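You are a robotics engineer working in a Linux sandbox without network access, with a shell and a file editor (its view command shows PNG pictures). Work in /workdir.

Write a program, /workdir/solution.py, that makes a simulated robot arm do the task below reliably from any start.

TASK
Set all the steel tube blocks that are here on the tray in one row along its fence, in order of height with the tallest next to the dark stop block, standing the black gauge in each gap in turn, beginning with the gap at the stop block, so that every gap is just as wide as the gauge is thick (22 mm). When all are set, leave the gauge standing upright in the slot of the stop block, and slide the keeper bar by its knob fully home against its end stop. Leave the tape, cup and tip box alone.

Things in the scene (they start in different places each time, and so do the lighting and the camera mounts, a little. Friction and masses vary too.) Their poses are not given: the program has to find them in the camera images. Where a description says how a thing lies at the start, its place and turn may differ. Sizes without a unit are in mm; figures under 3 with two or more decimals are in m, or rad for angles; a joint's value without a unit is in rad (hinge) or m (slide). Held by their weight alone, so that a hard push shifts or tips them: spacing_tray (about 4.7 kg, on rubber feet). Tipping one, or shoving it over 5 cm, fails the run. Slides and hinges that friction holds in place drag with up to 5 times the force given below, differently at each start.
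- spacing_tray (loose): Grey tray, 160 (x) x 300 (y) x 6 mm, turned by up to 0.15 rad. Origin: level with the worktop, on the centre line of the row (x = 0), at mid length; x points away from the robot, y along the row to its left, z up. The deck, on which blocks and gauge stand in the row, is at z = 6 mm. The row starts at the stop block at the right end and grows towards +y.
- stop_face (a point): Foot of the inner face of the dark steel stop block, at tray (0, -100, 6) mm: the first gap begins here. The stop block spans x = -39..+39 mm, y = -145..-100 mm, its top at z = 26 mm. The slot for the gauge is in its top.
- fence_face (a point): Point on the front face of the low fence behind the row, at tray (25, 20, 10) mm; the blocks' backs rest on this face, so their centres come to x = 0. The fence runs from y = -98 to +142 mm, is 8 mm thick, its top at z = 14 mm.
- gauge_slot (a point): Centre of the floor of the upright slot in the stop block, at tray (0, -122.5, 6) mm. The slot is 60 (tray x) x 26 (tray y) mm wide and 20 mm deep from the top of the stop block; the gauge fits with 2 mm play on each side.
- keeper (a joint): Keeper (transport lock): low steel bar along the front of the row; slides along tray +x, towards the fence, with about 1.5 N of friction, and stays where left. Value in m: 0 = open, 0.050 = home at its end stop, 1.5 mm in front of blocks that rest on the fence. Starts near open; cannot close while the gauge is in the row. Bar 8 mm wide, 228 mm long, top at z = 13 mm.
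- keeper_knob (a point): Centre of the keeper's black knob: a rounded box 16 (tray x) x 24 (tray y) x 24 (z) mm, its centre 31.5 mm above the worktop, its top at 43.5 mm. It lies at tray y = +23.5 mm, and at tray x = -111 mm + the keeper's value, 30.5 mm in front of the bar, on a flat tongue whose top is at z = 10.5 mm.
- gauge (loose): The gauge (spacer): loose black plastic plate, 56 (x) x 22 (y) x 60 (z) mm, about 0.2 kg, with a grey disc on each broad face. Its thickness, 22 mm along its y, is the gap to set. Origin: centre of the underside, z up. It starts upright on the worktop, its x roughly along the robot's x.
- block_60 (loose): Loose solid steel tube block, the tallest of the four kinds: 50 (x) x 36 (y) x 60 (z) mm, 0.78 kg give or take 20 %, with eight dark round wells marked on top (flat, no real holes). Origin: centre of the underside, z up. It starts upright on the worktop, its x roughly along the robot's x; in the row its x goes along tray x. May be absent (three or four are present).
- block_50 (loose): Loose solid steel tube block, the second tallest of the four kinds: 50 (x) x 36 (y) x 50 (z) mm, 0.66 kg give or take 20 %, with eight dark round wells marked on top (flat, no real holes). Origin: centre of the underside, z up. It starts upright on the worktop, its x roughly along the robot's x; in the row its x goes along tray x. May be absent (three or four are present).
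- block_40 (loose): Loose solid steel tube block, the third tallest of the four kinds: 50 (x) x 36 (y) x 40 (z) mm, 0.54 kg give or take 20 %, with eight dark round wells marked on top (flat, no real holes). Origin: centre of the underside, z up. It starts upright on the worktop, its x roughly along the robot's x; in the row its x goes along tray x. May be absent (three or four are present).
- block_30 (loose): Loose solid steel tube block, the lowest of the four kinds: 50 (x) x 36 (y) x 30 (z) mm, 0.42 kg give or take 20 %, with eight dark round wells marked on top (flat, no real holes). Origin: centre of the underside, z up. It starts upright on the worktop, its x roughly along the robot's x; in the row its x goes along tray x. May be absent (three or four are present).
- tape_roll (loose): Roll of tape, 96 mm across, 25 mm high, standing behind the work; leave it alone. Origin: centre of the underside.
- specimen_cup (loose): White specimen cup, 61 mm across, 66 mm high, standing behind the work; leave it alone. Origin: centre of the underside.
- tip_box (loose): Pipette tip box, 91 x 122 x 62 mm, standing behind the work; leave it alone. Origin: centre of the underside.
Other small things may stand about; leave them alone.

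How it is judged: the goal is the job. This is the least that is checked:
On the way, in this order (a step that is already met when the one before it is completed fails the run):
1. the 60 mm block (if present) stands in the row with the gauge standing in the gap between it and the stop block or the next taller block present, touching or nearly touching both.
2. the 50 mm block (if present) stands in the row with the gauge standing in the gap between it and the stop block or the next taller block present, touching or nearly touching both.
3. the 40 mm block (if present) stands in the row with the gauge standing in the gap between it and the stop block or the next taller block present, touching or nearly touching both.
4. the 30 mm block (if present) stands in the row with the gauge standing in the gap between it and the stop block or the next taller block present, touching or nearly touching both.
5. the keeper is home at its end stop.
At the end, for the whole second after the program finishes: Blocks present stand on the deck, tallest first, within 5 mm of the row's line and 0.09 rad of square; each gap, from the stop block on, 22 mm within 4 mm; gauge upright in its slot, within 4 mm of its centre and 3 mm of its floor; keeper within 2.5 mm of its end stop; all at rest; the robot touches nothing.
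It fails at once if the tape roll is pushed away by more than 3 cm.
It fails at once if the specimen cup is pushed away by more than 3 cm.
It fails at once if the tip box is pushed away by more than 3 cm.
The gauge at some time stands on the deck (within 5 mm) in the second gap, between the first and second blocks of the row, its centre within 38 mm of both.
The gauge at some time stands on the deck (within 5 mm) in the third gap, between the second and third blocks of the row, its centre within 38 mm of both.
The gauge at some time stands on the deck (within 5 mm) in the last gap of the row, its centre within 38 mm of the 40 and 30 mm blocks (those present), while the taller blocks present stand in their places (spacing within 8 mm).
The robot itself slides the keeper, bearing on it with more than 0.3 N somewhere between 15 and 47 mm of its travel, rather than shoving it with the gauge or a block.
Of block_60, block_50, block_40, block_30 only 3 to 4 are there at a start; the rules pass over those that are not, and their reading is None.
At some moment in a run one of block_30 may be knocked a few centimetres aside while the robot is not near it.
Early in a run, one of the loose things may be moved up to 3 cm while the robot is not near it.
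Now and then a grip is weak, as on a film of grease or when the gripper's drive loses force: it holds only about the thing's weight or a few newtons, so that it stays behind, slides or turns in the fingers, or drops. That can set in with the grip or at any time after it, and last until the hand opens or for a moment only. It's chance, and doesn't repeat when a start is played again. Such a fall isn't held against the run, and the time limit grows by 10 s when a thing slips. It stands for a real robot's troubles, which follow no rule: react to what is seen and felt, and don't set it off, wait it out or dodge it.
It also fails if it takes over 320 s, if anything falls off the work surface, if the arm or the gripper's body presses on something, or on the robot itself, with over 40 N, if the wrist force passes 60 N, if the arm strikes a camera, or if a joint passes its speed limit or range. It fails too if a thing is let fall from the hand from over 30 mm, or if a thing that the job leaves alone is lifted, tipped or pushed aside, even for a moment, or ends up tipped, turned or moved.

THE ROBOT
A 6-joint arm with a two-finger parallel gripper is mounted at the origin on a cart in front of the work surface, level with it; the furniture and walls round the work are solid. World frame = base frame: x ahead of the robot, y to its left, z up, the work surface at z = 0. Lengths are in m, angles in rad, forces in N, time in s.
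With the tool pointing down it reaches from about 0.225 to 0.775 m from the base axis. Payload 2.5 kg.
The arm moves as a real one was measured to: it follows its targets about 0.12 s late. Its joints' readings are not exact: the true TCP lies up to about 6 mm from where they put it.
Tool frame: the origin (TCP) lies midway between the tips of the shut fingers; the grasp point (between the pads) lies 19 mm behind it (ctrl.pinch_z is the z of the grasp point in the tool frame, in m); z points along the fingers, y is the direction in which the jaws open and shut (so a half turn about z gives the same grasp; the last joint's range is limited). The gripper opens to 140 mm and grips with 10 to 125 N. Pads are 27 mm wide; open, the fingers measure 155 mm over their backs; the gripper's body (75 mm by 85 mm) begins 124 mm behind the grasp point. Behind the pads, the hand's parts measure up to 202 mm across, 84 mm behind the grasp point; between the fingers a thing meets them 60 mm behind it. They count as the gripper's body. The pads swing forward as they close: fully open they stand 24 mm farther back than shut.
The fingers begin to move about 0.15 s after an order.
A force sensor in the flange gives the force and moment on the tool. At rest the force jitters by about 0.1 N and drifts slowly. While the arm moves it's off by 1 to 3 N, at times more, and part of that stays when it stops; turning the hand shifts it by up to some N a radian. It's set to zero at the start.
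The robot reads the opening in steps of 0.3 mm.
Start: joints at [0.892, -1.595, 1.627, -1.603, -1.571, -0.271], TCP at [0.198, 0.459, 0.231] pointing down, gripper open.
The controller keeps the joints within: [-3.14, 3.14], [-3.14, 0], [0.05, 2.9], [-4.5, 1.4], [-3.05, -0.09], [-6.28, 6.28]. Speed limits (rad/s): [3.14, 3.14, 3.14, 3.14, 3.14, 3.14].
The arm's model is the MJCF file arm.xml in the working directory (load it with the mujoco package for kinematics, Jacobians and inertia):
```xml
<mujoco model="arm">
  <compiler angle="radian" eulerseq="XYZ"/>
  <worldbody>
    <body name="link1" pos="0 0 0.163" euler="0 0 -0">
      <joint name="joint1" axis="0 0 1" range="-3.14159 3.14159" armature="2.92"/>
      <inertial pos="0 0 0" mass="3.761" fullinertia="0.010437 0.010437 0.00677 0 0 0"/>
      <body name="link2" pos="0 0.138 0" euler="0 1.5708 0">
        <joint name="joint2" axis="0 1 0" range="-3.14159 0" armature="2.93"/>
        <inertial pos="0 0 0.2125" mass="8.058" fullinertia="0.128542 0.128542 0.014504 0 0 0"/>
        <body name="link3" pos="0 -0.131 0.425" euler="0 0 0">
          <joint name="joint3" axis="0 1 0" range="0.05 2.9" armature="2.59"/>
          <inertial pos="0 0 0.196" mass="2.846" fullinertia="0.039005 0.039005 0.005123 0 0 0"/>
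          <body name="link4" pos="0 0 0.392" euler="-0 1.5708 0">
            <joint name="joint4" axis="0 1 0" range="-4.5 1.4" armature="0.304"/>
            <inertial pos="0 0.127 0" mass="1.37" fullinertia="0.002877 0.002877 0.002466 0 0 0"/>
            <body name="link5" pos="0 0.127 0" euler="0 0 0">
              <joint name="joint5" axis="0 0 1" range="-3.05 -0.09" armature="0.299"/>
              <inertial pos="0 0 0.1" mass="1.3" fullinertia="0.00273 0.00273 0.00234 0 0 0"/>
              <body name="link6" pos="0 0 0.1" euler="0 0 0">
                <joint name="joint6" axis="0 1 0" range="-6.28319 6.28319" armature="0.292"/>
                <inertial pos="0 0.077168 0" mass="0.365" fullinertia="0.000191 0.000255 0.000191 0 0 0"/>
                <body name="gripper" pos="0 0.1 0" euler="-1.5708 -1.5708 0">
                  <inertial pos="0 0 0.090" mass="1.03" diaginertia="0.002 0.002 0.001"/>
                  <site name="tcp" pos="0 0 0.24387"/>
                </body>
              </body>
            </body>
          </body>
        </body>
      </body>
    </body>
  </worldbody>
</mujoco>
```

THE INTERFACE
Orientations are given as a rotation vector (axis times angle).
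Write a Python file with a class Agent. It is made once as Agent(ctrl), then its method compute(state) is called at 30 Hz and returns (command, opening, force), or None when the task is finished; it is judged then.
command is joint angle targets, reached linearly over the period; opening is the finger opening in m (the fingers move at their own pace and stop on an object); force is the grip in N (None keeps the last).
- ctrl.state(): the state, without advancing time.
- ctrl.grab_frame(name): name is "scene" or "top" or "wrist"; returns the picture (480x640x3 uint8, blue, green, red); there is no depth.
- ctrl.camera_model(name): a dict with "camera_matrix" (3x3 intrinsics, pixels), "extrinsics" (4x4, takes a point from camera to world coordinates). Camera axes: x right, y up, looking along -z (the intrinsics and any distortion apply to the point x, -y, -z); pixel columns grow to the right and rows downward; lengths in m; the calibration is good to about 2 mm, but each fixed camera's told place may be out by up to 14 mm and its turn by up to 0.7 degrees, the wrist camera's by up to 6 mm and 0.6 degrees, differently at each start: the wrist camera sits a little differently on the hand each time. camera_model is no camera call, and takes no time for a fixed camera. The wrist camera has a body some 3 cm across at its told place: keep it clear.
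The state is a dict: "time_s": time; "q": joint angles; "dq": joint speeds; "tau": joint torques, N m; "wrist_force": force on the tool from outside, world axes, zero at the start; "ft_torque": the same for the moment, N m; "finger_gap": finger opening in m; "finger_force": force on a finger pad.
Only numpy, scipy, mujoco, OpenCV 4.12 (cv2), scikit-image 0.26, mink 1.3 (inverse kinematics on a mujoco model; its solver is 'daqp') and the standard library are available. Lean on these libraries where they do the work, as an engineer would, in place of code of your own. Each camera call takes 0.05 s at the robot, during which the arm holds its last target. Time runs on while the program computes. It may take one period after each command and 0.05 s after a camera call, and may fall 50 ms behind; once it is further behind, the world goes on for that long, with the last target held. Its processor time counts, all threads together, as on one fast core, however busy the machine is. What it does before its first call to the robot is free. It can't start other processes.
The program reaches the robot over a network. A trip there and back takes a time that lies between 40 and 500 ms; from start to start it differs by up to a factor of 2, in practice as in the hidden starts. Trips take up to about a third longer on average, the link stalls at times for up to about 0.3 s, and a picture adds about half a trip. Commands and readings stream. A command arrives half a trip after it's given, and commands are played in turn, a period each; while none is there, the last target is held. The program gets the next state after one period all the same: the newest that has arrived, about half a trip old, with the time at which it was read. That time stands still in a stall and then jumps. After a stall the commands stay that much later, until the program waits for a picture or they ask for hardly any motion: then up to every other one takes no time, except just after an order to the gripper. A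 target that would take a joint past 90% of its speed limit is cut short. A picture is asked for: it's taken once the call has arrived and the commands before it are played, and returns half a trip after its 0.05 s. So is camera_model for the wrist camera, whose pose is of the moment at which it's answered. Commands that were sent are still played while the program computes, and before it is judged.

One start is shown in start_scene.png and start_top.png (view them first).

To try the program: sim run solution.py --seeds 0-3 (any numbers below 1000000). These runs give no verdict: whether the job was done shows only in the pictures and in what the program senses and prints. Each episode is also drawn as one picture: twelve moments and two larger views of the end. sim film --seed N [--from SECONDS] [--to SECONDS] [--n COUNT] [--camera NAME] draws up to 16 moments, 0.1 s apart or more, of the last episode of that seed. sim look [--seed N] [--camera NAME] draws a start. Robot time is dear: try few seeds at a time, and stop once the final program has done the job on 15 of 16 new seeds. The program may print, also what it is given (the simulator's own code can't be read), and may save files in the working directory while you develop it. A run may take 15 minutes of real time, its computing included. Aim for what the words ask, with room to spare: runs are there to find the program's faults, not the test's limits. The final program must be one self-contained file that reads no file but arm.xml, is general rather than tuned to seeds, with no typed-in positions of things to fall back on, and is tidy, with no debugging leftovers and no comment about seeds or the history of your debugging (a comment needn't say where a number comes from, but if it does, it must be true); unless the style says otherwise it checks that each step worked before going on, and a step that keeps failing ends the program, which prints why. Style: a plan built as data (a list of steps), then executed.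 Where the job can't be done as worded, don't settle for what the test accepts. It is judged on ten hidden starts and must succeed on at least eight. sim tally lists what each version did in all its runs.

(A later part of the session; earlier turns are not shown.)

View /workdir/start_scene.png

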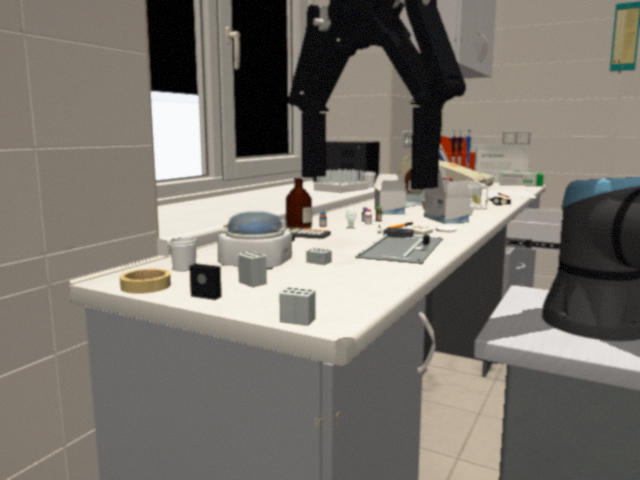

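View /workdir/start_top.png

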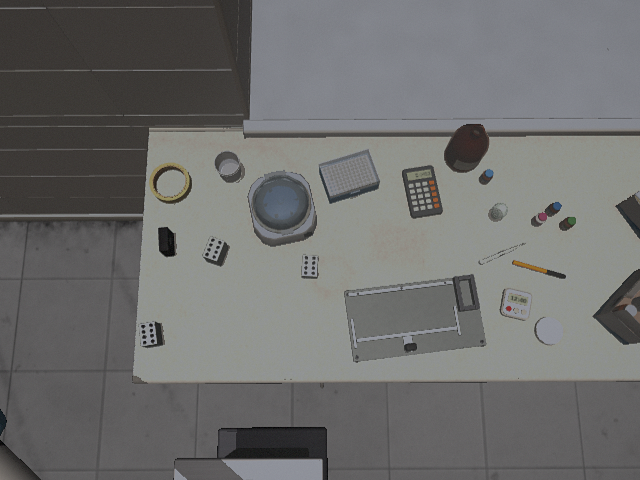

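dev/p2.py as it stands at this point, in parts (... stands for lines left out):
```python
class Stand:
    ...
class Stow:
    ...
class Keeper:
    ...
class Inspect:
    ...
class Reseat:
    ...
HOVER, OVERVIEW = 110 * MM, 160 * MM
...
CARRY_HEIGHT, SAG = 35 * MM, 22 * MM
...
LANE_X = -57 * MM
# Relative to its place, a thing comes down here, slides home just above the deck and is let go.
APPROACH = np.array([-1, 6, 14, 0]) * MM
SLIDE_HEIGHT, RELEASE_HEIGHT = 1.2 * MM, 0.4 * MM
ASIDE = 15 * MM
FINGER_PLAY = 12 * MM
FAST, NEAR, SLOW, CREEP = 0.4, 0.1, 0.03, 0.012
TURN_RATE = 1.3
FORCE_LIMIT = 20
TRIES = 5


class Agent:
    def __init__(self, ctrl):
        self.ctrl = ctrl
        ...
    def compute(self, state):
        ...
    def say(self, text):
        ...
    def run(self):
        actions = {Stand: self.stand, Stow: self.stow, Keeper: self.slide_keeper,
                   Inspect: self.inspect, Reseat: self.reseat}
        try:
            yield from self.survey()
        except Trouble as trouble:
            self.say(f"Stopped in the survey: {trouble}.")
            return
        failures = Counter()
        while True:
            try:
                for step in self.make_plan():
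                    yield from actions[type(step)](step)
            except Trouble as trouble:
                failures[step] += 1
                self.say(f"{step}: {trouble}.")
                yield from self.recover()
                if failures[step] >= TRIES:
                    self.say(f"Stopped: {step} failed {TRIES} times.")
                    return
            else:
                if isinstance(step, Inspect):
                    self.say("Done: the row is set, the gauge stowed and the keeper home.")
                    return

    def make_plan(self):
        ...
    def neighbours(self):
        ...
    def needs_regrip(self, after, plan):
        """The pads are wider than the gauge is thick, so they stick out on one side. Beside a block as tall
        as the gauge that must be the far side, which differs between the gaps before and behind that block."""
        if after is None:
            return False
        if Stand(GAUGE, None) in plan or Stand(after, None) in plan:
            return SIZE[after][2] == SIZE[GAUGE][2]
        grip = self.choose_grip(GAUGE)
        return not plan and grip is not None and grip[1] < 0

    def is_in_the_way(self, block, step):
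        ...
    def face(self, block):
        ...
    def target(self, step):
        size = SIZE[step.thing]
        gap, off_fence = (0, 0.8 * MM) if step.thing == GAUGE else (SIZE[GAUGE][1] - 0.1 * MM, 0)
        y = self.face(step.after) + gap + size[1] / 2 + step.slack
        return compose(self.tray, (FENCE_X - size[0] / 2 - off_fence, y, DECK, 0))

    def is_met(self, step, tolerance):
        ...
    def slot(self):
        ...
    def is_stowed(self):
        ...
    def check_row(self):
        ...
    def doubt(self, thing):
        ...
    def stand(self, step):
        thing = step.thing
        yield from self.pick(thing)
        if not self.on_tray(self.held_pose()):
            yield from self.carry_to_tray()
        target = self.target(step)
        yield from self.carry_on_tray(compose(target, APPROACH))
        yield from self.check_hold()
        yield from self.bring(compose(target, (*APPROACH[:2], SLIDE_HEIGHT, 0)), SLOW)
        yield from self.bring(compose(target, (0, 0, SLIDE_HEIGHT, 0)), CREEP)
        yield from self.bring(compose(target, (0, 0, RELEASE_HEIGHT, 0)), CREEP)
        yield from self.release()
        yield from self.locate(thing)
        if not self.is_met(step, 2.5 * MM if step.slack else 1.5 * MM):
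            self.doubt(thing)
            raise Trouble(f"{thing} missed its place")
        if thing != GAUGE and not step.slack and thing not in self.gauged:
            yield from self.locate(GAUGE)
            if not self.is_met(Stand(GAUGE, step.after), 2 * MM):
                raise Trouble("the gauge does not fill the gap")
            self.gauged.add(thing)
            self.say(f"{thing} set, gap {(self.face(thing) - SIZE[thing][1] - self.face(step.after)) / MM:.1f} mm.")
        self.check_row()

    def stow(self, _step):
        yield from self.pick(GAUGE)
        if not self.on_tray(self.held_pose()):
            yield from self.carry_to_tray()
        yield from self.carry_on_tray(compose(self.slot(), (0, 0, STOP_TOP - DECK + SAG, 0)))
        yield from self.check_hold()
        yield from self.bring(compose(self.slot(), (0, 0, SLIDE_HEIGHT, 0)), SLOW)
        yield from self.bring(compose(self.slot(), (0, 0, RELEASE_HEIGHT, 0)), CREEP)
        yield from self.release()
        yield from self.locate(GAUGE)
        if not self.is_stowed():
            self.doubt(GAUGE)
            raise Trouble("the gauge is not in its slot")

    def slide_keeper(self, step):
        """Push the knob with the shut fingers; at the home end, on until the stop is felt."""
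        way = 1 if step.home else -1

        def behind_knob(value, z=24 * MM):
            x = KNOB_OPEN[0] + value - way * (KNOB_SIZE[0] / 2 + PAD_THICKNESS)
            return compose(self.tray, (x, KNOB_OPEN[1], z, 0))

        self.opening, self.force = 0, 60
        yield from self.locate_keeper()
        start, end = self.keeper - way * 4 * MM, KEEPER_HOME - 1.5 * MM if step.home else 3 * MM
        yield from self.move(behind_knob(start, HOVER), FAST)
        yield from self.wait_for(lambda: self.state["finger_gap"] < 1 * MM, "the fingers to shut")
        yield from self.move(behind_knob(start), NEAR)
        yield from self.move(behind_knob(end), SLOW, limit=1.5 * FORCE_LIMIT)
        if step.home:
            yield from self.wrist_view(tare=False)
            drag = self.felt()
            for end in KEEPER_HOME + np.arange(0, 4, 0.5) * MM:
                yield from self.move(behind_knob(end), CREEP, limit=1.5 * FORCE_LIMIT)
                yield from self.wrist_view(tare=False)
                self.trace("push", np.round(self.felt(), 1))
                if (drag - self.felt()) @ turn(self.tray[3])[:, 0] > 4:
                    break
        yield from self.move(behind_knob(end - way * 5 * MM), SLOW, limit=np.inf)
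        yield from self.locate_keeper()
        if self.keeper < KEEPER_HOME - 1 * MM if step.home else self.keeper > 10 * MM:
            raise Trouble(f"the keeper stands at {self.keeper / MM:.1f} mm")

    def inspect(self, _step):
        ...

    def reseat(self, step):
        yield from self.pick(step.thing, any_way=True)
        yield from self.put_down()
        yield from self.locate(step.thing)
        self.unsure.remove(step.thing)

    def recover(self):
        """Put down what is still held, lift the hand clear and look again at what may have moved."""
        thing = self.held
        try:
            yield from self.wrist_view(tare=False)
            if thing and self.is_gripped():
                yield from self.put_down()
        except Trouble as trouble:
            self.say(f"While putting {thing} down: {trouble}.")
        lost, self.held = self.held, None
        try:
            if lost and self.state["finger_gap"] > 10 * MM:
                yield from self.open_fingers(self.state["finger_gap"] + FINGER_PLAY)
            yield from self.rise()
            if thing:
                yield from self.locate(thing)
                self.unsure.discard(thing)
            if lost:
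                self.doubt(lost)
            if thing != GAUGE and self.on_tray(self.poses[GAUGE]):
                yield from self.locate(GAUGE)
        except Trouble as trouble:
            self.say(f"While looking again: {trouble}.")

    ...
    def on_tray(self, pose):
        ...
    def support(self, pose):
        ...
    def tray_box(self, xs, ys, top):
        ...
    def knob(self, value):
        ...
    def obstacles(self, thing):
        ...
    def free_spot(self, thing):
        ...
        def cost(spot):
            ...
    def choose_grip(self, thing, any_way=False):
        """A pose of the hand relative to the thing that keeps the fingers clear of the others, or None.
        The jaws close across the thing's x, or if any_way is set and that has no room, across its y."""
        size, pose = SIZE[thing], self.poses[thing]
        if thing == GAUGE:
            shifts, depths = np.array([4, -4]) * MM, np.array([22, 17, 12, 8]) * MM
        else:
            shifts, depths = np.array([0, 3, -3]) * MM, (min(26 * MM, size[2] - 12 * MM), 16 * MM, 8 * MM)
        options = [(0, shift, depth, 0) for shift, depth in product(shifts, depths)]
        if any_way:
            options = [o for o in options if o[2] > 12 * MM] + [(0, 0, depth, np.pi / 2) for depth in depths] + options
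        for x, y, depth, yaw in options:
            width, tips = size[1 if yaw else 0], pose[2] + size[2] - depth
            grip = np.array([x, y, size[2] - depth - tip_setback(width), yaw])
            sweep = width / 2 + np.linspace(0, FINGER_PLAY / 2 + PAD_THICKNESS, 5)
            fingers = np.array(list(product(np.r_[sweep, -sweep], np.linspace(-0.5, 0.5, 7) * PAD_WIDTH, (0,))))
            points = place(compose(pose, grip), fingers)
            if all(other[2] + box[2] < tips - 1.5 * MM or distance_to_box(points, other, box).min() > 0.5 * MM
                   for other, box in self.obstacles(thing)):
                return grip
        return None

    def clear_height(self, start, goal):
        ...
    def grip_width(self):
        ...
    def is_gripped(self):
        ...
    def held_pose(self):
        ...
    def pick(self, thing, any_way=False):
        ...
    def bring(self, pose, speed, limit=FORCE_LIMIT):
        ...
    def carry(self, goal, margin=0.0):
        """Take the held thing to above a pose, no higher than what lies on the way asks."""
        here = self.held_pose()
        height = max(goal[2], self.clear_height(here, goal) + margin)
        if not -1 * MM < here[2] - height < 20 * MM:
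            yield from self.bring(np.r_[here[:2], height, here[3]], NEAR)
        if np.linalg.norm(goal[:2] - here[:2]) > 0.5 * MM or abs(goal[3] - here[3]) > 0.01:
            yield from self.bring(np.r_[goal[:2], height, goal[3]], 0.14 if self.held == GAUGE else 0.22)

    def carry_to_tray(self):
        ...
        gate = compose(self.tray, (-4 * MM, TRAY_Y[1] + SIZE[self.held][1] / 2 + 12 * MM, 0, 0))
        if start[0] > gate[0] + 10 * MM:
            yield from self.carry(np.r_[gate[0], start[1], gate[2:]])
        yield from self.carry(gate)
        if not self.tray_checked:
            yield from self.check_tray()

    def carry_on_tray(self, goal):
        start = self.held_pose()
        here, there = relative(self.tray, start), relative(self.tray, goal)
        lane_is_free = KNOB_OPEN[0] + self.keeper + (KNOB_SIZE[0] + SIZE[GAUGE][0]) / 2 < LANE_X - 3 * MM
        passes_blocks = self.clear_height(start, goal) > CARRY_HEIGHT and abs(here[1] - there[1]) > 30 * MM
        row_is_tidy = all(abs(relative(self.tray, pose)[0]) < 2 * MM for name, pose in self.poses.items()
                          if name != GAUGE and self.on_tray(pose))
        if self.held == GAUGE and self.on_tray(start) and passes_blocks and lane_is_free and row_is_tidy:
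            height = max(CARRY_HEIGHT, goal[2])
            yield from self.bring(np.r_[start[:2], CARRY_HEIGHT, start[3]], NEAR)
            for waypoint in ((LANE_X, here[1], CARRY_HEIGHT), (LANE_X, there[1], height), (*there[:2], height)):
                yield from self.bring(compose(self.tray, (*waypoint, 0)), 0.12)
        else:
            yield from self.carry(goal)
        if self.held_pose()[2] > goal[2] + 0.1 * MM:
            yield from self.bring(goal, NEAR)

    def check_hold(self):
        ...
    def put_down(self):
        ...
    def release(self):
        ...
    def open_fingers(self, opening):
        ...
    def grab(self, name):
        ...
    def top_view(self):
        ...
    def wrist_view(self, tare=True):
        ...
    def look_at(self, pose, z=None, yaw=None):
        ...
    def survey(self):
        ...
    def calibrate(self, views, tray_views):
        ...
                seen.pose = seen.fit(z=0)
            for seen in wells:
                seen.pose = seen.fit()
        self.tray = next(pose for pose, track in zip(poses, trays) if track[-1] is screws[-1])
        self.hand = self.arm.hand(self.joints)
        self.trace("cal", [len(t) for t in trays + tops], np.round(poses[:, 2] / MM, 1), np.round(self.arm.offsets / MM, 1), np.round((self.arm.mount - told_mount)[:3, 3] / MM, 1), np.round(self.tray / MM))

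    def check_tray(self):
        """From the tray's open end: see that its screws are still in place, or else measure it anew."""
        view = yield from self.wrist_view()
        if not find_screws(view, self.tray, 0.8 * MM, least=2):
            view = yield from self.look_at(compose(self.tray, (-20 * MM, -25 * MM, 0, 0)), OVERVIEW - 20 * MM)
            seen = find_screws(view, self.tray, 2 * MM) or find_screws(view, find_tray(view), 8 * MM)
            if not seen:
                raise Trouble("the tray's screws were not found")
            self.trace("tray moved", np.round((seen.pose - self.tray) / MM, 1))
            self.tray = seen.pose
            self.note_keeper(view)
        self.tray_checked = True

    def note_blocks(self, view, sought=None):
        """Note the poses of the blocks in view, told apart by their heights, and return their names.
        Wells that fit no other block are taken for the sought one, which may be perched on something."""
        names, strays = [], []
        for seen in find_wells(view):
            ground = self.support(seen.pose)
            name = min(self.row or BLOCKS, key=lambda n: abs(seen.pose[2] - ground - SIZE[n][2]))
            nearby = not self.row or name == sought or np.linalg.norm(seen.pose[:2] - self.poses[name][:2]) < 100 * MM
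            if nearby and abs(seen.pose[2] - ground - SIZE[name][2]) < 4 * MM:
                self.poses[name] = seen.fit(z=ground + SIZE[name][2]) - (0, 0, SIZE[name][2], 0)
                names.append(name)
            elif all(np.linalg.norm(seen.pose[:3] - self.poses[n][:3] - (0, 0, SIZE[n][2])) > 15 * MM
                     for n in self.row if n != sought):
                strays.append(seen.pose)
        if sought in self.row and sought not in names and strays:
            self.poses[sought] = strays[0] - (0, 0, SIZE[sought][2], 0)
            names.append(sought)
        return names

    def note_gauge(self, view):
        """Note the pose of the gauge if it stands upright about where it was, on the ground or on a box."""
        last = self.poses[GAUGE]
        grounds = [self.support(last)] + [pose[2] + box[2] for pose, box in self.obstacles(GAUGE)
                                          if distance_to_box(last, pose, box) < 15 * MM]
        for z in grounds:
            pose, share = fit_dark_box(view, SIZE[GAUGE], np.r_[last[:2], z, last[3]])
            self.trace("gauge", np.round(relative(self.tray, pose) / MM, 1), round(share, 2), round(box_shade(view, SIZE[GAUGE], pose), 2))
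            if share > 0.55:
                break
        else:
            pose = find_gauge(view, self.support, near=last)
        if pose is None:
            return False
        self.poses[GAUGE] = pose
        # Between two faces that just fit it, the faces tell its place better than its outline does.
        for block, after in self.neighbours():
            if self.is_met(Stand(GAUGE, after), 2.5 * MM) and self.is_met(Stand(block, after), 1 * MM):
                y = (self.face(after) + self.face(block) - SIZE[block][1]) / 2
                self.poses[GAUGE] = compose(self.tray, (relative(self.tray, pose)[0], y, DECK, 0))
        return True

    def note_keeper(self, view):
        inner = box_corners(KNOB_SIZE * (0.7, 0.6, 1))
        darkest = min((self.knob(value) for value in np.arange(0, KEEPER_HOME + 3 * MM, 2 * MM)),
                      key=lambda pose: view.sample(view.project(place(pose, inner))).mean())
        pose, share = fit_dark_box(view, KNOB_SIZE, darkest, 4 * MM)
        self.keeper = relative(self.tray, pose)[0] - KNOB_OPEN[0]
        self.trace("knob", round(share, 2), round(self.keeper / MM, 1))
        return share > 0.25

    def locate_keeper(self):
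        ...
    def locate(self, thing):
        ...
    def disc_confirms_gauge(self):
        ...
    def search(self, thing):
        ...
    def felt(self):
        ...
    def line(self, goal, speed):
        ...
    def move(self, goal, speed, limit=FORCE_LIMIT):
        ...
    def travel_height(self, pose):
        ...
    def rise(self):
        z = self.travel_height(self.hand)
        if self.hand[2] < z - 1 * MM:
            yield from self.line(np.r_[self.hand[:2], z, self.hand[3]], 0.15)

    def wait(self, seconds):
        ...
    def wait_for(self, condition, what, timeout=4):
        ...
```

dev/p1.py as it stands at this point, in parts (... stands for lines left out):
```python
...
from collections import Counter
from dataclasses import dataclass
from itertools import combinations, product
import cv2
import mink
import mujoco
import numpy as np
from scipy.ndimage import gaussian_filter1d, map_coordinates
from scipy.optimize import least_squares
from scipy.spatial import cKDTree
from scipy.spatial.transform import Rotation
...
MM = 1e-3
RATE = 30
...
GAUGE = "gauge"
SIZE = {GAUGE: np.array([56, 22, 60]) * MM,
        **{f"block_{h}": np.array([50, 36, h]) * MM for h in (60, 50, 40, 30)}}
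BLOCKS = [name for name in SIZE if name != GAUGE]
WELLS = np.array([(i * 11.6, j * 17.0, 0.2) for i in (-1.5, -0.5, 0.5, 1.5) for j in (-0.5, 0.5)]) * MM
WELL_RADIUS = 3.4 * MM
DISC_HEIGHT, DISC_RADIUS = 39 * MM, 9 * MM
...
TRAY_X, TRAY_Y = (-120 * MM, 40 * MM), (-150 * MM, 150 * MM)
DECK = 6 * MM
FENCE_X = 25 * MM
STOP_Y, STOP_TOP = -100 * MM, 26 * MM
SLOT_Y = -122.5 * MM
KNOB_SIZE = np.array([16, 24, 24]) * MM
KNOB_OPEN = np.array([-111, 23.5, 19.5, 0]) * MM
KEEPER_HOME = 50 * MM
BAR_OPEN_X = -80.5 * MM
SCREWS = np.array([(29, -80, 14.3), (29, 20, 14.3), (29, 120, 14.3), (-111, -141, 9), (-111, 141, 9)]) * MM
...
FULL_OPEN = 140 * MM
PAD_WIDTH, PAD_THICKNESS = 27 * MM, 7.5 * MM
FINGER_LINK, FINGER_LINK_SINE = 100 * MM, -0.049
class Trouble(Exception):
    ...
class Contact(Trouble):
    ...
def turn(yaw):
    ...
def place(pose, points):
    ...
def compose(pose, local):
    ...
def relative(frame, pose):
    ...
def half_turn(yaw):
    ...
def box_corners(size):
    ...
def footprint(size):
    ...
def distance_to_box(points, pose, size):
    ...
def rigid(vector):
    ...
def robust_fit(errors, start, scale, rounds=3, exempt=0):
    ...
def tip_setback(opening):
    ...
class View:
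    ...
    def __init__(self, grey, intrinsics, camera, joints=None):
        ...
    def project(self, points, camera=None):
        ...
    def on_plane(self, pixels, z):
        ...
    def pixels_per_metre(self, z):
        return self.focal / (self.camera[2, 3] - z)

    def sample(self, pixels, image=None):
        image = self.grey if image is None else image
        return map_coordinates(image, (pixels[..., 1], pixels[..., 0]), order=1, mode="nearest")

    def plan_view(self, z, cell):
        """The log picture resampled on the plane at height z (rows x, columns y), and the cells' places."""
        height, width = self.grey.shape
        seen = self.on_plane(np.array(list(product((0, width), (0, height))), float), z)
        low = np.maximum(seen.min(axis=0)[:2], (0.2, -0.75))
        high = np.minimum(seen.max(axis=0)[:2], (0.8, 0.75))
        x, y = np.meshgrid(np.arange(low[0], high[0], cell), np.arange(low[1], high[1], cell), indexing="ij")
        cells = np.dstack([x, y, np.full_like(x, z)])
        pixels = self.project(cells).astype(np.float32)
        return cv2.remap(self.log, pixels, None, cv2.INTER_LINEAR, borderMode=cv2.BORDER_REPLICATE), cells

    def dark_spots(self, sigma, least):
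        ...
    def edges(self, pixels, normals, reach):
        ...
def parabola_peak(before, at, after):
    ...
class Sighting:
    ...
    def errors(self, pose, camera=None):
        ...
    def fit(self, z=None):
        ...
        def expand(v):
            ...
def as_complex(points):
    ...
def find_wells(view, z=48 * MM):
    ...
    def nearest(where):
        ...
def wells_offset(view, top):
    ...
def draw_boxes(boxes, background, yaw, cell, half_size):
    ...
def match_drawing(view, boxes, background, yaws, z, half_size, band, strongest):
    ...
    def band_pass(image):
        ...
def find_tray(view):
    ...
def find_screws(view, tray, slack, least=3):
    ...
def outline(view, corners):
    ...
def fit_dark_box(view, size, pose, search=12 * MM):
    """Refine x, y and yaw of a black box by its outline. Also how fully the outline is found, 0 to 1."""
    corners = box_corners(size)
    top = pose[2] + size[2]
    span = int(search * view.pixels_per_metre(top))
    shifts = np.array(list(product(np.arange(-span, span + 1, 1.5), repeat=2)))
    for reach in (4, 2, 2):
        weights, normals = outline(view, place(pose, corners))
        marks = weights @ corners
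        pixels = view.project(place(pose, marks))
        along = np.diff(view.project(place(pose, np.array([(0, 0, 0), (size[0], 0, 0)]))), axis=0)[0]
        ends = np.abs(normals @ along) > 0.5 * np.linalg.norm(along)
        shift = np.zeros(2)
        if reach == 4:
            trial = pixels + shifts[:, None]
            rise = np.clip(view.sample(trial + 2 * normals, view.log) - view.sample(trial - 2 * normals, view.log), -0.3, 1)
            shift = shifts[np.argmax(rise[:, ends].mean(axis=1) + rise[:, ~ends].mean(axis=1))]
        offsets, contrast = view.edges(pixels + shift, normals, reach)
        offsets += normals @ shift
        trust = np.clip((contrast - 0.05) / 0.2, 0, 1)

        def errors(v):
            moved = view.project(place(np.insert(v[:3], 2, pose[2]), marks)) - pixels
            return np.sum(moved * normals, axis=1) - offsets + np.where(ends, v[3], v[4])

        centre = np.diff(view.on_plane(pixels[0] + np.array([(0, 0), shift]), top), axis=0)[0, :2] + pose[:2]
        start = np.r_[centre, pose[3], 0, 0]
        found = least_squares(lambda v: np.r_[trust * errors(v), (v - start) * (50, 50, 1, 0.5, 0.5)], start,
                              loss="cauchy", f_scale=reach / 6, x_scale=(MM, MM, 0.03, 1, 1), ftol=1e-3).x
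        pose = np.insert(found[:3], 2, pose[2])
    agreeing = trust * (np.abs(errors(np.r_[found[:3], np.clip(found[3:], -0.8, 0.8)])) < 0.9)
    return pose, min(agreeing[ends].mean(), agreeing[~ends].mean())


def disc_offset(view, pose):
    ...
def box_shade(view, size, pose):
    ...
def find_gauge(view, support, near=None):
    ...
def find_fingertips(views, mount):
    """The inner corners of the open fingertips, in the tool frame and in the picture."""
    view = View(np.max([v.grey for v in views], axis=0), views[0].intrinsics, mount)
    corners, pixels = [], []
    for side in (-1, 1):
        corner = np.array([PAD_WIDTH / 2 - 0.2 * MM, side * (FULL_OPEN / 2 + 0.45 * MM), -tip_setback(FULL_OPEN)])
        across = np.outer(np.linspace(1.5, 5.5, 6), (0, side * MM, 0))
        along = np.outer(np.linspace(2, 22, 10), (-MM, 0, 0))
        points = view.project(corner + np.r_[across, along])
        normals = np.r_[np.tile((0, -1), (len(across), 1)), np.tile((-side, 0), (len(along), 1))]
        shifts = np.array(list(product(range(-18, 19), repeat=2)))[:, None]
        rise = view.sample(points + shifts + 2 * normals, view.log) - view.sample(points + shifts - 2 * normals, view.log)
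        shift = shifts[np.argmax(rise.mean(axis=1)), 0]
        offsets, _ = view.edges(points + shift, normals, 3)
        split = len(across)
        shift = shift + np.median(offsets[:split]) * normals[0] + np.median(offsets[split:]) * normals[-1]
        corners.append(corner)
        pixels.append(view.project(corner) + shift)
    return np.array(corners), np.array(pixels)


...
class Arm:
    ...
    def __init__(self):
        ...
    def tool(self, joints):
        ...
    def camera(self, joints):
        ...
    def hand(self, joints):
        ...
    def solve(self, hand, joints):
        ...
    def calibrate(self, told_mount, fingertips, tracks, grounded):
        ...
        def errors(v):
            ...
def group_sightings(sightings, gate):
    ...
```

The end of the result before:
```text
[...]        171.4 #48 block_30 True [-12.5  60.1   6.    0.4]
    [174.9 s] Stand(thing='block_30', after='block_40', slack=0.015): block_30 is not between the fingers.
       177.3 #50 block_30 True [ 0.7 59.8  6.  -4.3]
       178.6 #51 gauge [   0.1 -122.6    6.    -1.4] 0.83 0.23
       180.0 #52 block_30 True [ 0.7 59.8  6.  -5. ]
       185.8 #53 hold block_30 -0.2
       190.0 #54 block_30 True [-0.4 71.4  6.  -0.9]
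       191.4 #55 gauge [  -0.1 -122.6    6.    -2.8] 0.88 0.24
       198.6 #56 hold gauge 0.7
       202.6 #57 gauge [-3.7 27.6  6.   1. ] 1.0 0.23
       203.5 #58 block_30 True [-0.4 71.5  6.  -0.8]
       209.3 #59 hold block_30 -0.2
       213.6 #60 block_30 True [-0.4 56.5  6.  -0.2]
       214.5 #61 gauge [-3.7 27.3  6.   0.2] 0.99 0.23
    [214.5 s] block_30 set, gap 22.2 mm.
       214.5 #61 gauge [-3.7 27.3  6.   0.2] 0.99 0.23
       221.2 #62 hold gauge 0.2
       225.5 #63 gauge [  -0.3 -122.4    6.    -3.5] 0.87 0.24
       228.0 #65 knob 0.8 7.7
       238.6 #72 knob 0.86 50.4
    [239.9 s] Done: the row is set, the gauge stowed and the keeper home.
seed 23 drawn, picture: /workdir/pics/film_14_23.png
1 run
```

```bash
cd /workdir/dev; python - <<'E'
def sub(s,a,b):
    assert s.count(a)==1,(s.count(a),a); return s.replace(a,b)
def between(s,a,b,new):
    i=s.index(a); j=s.index(b,i); return s[:i]+new+s[j:]
s=open('p2.py').read()
s=between(s,"    def check_tray(","    def note_blocks(",'''    def check_tray(self):
        """From the tray's open end: see that its screws are still in place, or else measure it anew."""
        view = yield from self.wrist_view()
        if not find_screws(view, self.tray, 0.8 * MM, least=2):
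            yield from self.locate_tray()
        self.tray_checked = True

    def locate_tray(self):
        view = yield from self.look_at(compose(self.tray, (0, -25 * MM, 0, 0)), OVERVIEW - 20 * MM)
        seen = find_screws(view, self.tray, 2 * MM) or find_screws(view, find_tray(view), 8 * MM)
        if not seen:
            raise Trouble("the tray's screws were not found")
        self.trace("tray moved", len(seen.marks), np.round((seen.pose - self.tray) / MM, 1))
        self.tray = seen.pose
        self.note_keeper(view)
        self.note_blocks(view)

''')
s=sub(s,"yield from self.recover()","yield from self.recover(trouble)")
s=sub(s,"    def recover(self):","    def recover(self, cause):")
s=sub(s,'''                yield from self.locate(GAUGE)
        except Trouble as trouble:
            self.say(f"While looking''','''                yield from self.locate(GAUGE)
            if isinstance(cause, Contact):
                yield from self.locate_tray()
        except Trouble as trouble:
            self.say(f"While looking''')
s=sub(s,"""        size = SIZE[step.thing]
        gap, off_fence = (0, 0.8 * MM) if step.thing == GAUGE else (SIZE[GAUGE][1] - 0.1 * MM, 0)
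""",'''        """Where a Stand step puts its thing. A block is pressed lightly against the gauge and the fence."""
        size = SIZE[step.thing]
        gap, off_fence = (0, 0.8 * MM) if step.thing == GAUGE else (SIZE[GAUGE][1] - 0.1 * MM, -0.3 * MM)
''')
s=sub(s,"""        if Stand(GAUGE, None) in plan or Stand(after, None) in plan:
            return SIZE[after][2] == SIZE[GAUGE][2]
        grip = self.choose_grip(GAUGE)
        return not plan and grip is not None and grip[1] < 0
""","""        if plan:
            return SIZE[after][2] == SIZE[GAUGE][2]
        grip = self.choose_grip(GAUGE)
        return grip is not None and grip[1] < 0
""")
s=sub(s,"""        if self.keeper < KEEPER_HOME - 1 * MM if step.home else self.keeper > 10 * MM:
""","""        arrived = self.keeper > KEEPER_HOME - 1 * MM if step.home else self.keeper < 10 * MM
        if not arrived:
""")
s=sub(s,"""        start, end = self.keeper - way * 4 * MM, KEEPER_HOME - 1.5 * MM if step.home else 3 * MM
""","""        start = self.keeper - way * 4 * MM
        end = KEEPER_HOME - 1.5 * MM if step.home else 3 * MM
""")
s=sub(s,"""            shifts, depths = np.array([0, 3, -3]) * MM, (min(26 * MM, size[2] - 12 * MM), 16 * MM, 8 * MM)
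        options = [(0, shift, depth, 0) for shift, depth in product(shifts, depths)]
        if any_way:
            options = [o for o in options if o[2] > 12 * MM] + [(0, 0, depth, np.pi / 2) for depth in depths] + options
        for x, y, depth, yaw in options:
            width, tips = size[1 if yaw else 0], pose[2] + size[2] - depth
            grip = np.array([x, y, size[2]""","""            shifts, depths = np.array([0, 3, -3]) * MM, (min(26 * MM, size[2] - 12 * MM), 16 * MM, 8 * MM)
        options = list(product(shifts, depths, (0,)))
        if any_way:
            options += product((0,), depths, (np.pi / 2,))
            options.sort(key=lambda option: option[1] < 15 * MM)
        for shift, depth, yaw in options:
            width, tips = size[1 if yaw else 0], pose[2] + size[2] - depth
            grip = np.array([0, shift, size[2]""")
s=sub(s,'''        """Take the held thing to above a pose,''','''        """Take the held thing to above a pose,''')
s=sub(s,"""    def carry_on_tray(self, goal):
""",'''    def carry_on_tray(self, goal):
        """Take the held thing to a pose over the tray; the gauge goes round the blocks if the lane is free."""
''')
s=sub(s,"0.14 if self.held == GAUGE else 0.22)","GAUGE_SPEED if self.held == GAUGE else BLOCK_SPEED)")
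s=sub(s,"(*waypoint, 0)), 0.12)","(*waypoint, 0)), GAUGE_SPEED)")
s=sub(s,"self.hand[3]], 0.15)","self.hand[3]], 1.5 * NEAR)")
s=sub(s,"TURN_RATE = 1.3\n","GAUGE_SPEED, BLOCK_SPEED = 0.13, 0.22\nTURN_RATE = 1.3\n")
open('p2.py','w').write(s)
E
cd ..; cat > build.sh <<'E'
cat dev/p1.py dev/p2.py | grep -v 'self\.trace(' > solution.py
cat dev/p1.py dev/p2.py dev/tail.py > dev/dbg.py
E
sh build.sh; python -c "import solution"; awk 'length>120{print FILENAME": "FNR": "length}' solution.py; wc -l solution.py; sed -n '/^class Agent/,/what stands where/p' solution.py | head -n 130
(cat dev/dbg.py; cat <<'E'
_D=Agent
class Agent(_D):
    def survey(s):
        yield from super().survey(); s.tray=s.tray+(.018,-.02,0,.04)
    def compute(s,st):
        r=super().compute(st); return None if s.gauged else r
E
) > dev/injC.py; sim run dev/injC.py --seeds 111
```

```text
solution.py: 367: 124
solution.py: 436: 122
1252 solution.py
class Agent:
    def __init__(self, ctrl):
        self.ctrl = ctrl
        self.arm = Arm()
        self.state = ctrl.state()
        self.joints = np.array(self.state["q"])
        self.hand = self.home = self.arm.hand(self.joints)
        self.opening, self.force = FULL_OPEN, 20
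        self.rest_force = np.zeros(3)
        self.intrinsics = None
        self.last_view = None

        self.tray = None
        self.tray_checked = False
        self.keeper = 0.0
        self.poses = {}         # where each thing was last seen
        self.row = []           # the blocks present, tallest first
        self.vacated = {}       # the places on the worktop that blocks were taken from
        self.gauged = set()     # blocks that have been set against the gauge
        self.unsure = set()     # things that may need reseating
        self.held = None
        self.grip = None        # pose of the hand relative to the held thing
        self.program = self.run()

    def compute(self, state):
        self.state = state
        try:
            next(self.program)
        except StopIteration:
            return None
        return self.joints, self.opening, self.force

    def say(self, text):
        print(f"[{self.state['time_s']:5.1f} s] {text}")

    # ------------------------------------------------------------ planning and execution

    def run(self):
        actions = {Stand: self.stand, Stow: self.stow, Keeper: self.slide_keeper,
                   Inspect: self.inspect, Reseat: self.reseat}
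        try:
            yield from self.survey()
        except Trouble as trouble:
            self.say(f"Stopped in the survey: {trouble}.")
            return
        failures = Counter()
        while True:
            try:
                for step in self.make_plan():
                    yield from actions[type(step)](step)
            except Trouble as trouble:
                failures[step] += 1
                self.say(f"{step}: {trouble}.")
                yield from self.recover(trouble)
                if failures[step] >= TRIES:
                    self.say(f"Stopped: {step} failed {TRIES} times.")
                    return
            else:
                if isinstance(step, Inspect):
                    self.say("Done: the row is set, the gauge stowed and the keeper home.")
                    return

    def make_plan(self):
        """The steps that are still needed, given where things were last seen."""
        unlock = [Keeper(home=False)] if self.keeper > KEEPER_HOME / 2 else []
        if self.unsure:
            return unlock + [Reseat(thing) for thing in sorted(self.unsure)]
        plan = []
        for block, after in self.neighbours():
            set_block, set_gauge = Stand(block, after), Stand(GAUGE, after)
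            if block in self.gauged:
                if not self.is_met(set_block, 2 * MM):
                    plan.append(set_block)
                continue
            if plan or not self.is_met(set_gauge, 2 * MM):
                regrip = self.needs_regrip(after, plan)
                if self.is_in_the_way(block, set_gauge):
                    plan.append(Stand(block, after, ASIDE))
                if regrip:
                    plan.append(Stand(GAUGE, after, ASIDE))
                plan.append(set_gauge)
            plan.append(set_block)
        if plan or not self.is_stowed():
            plan = unlock + plan + [Stow()]
        if plan or self.keeper < KEEPER_HOME - 1 * MM:
            plan += [Inspect(), Keeper(home=True)]
        return plan + [Inspect()]

    def neighbours(self):
        """Each block with the one before it in the row."""
        return list(zip(self.row, [None] + self.row))

    def needs_regrip(self, after, plan):
        """The pads are wider than the gauge is thick, so they stick out on one side. Beside a block as tall
        as the gauge that must be the far side, which differs between the gaps before and behind that block."""
        if after is None:
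            return False
        if plan:
            return SIZE[after][2] == SIZE[GAUGE][2]
        grip = self.choose_grip(GAUGE)
        return grip is not None and grip[1] < 0

    def is_in_the_way(self, block, step):
        room = footprint(SIZE[GAUGE] + (0, ASIDE - 3 * MM, 0)) + (0, ASIDE / 2, 0)
        return distance_to_box(place(self.target(step), room), self.poses[block], SIZE[block]).min() < 0

    def face(self, block):
        """Tray y of the side of a set block (None: the stop block) on which the next gap begins."""
        return STOP_Y if block is None else relative(self.tray, self.poses[block])[1] + SIZE[block][1] / 2

    def target(self, step):
        """Where a Stand step puts its thing. A block is pressed lightly against the gauge and the fence."""
        size = SIZE[step.thing]
        gap, off_fence = (0, 0.8 * MM) if step.thing == GAUGE else (SIZE[GAUGE][1] - 0.1 * MM, -0.3 * MM)
        y = self.face(step.after) + gap + size[1] / 2 + step.slack
        return compose(self.tray, (FENCE_X - size[0] / 2 - off_fence, y, DECK, 0))

    def is_met(self, step, tolerance):
        error = np.abs(relative(self.target(step), self.poses[step.thing]))
        across = 2 * tolerance if step.thing == GAUGE else tolerance
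        return bool(np.all(error < (across, tolerance, 2 * MM, tolerance / (40 * MM))))

    def slot(self):
        return compose(self.tray, (0, SLOT_Y, DECK, 0))

    def is_stowed(self):
        return np.linalg.norm(relative(self.slot(), self.poses[GAUGE])[:3]) < 3 * MM

    def check_row(self):
        """A set block that has moved is put back; if it is the last one so far, its gap is gauged again."""
seed 111: ran (47.93 s, 1.3 s of it while the program computed)
  peaks (forces smoothed over 0.04 s; joint_speed as a share of its limit): {'wrist_N': 8.38, 'joint_speed': 0.49}
  printed:
    tag 2249952_2706
         9.9 #6 cal [3, 3, 3, 3] [ 0.  39.4 60.  30.6] [ 0.   5.2  2.9 -4.9 -0.4  3.3] [ 3.3 -1.   0.2] [ 471. -244.    0.   43.]
         9.9 #6 knob 0.48 2.4
    [  9.9 s] Found block_60, block_40, block_30.
        12.6 #7 gauge [ 132.8  484.3   -0.  -104.5] 1.0 0.38
        13.4 #8 gauge [ 132.8  484.5   -0.  -104.7] 1.0 0.38
        16.4 #8 grip gauge [ 0.   4.  35.4  0. ]
        23.7 #10 tray moved 4 [-18.   20.   -0.  -39.2]
        23.7 #10 knob 0.04 2.4
        27.1 #11 hold gauge -0.8
        28.9 #11 release gauge [ 0.2 -0.2 -1.3]
        31.0 #12 gauge [ -3.6 -89.    6.   -2.3] 0.99 0.42
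        33.0 #13 block_60 True [ -7.8 339.2   0.  420.4]
        36.2 #13 grip block_60 [ 0.   0.  32.1  0. ]
        41.8 #14 hold block_60 -0.4
        43.5 #14 release block_60 [-0.8  0.9 -3.1]
        45.7 #15 block_60 True [  0.1 -59.8   6.   -0.6]
        46.5 #16 gauge [ -3.6 -89.    6.   -3.6] 0.99 0.42
    [ 46.5 s] block_60 set, gap 22.1 mm.
        46.5 #16 gauge [ -3.6 -89.    6.   -3.6] 0.99 0.42
seed 111 drawn, picture: /workdir/pics/film_15_111.png
1 run
```

```bash
cd /workdir/dev; python - <<'E'
def sub(s,a,b):
    assert s.count(a)==1,(s.count(a),a); return s.replace(a,b)
s=open('p2.py').read()
s=sub(s,"""        if plan or not self.is_stowed():
            plan = unlock""","""        if plan and plan[0].thing != GAUGE and self.is_behind(plan[0]):
            plan.insert(0, Stow())
        if plan or not self.is_stowed():
            plan = unlock""")
s=sub(s,"""    def face(self, block):""",'''    def is_behind(self, step):
        """Whether the gauge stands on the side from which this step brings its block."""
        gauge = self.poses[GAUGE]
        return self.on_tray(gauge) and 0 < relative(self.target(step), gauge)[1] + step.slack < 60 * MM

    def face(self, block):''')
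s=sub(s,"""        self.keeper = relative(self.tray, pose)[0] - KNOB_OPEN[0]
""","""        if share < 0.2:
            return False
        self.keeper = relative(self.tray, pose)[0] - KNOB_OPEN[0]
""")
s=sub(s,"return share > 0.25","return True")
open('p2.py','w').write(s)
s=open('p1.py').read()
s=sub(s,"""            rise = np.clip(view.sample(trial + 2 * normals, view.log) - view.sample(trial - 2 * normals, view.log), -0.3, 1)
""","""            rise = np.clip(view.rise(trial, normals), -0.3, 1)
""")
s=sub(s,"""        rise = view.sample(points + shifts + 2 * normals, view.log) - view.sample(points + shifts - 2 * normals, view.log)
        shift = shifts[np.argmax(rise.mean(axis=1)), 0]""","""        shift = shifts[np.argmax(view.rise(points + shifts, normals).mean(axis=1)), 0]""")
s=sub(s,"""    def plan_view(""",'''    def rise(self, pixels, normals):
        """The log contrast across these pixels, along the normals."""
        return self.sample(pixels + 2 * normals, self.log) - self.sample(pixels - 2 * normals, self.log)

    def plan_view(''')
open('p1.py','w').write(s)
E
cd ..; sh build.sh; sim run solution.py --seeds 1000-1003
```

```text
seed 1000: ran (129.86 s, 1.3 s of it while the program computed)
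  peaks (forces smoothed over 0.04 s; joint_speed as a share of its limit): {'wrist_N': 12.62, 'joint_speed': 0.46}
  printed:
    [ 10.5 s] Found block_60, block_50, block_30.
    [ 46.2 s] block_60 set, gap 22.2 mm.
    [ 78.6 s] block_50 set, gap 22.2 mm.
    [104.6 s] block_30 set, gap 22.2 mm.
    [128.5 s] Done: the row is set, the gauge stowed and the keeper home.
seed 1001: ran (146.55 s, 1.38 s of it while the program computed)
  peaks (forces smoothed over 0.04 s; joint_speed as a share of its limit): {'wrist_N': 10.13, 'joint_speed': 0.46}
  printed:
    [ 10.7 s] Found block_60, block_50, block_40.
    [ 48.7 s] block_60 set, gap 22.3 mm.
    [ 51.9 s] Stand(thing='gauge', after='block_60', slack=0.015): gauge is not between the fingers.
    [ 77.2 s] Stand(thing='block_50', after='block_60', slack=0.0): block_50 is not between the fingers.
    [ 95.6 s] block_50 set, gap 22.3 mm.
    [121.4 s] block_40 set, gap 22.4 mm.
    [145.2 s] Done: the row is set, the gauge stowed and the keeper home.
seed 1002: ran (193.81 s, 1.57 s of it while the program computed)
  peaks (forces smoothed over 0.04 s; joint_speed as a share of its limit): {'wrist_N': 41.02, 'joint_speed': 0.46}
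  printed:
    [ 10.6 s] Found block_60, block_50, block_40, block_30.
    [ 45.8 s] block_60 set, gap 22.2 mm.
    [ 68.6 s] Stand(thing='gauge', after='block_60', slack=0.015): the hand met a force of 21 N.
    [112.1 s] block_50 set, gap 22.4 mm.
    [114.7 s] Stand(thing='gauge', after='block_50', slack=0.0): gauge is not between the fingers.
    [142.6 s] block_40 set, gap 22.4 mm.
    [166.7 s] block_30 set, gap 22.1 mm.
    [192.5 s] Done: the row is set, the gauge stowed and the keeper home.
seed 1003: ran (177.42 s, 1.44 s of it while the program computed)
  peaks (forces smoothed over 0.04 s; joint_speed as a share of its limit): {'wrist_N': 16.84, 'joint_speed': 0.46}
  printed:
    [ 10.2 s] Found block_60, block_50, block_40, block_30.
    [ 46.8 s] block_60 set, gap 22.1 mm.
    [ 61.4 s] Stand(thing='gauge', after='block_60', slack=0.0): gauge has slipped in the fingers.
    [ 81.2 s] Stand(thing='block_50', after='block_60', slack=0.0): block_50 is not between the fingers.
    [100.7 s] block_50 set, gap 22.1 mm.
    [125.2 s] block_40 set, gap 22.2 mm.
    [150.9 s] block_30 set, gap 22.1 mm.
    [176.1 s] Done: the row is set, the gauge stowed and the keeper home.
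seed 1000 drawn, picture: /workdir/pics/film_19_1000.png
seed 1001 drawn, picture: /workdir/pics/film_19_1001.png
seed 1002 drawn, picture: /workdir/pics/film_19_1002.png
seed 1003 drawn, picture: /workdir/pics/film_19_1003.png
4 run
```

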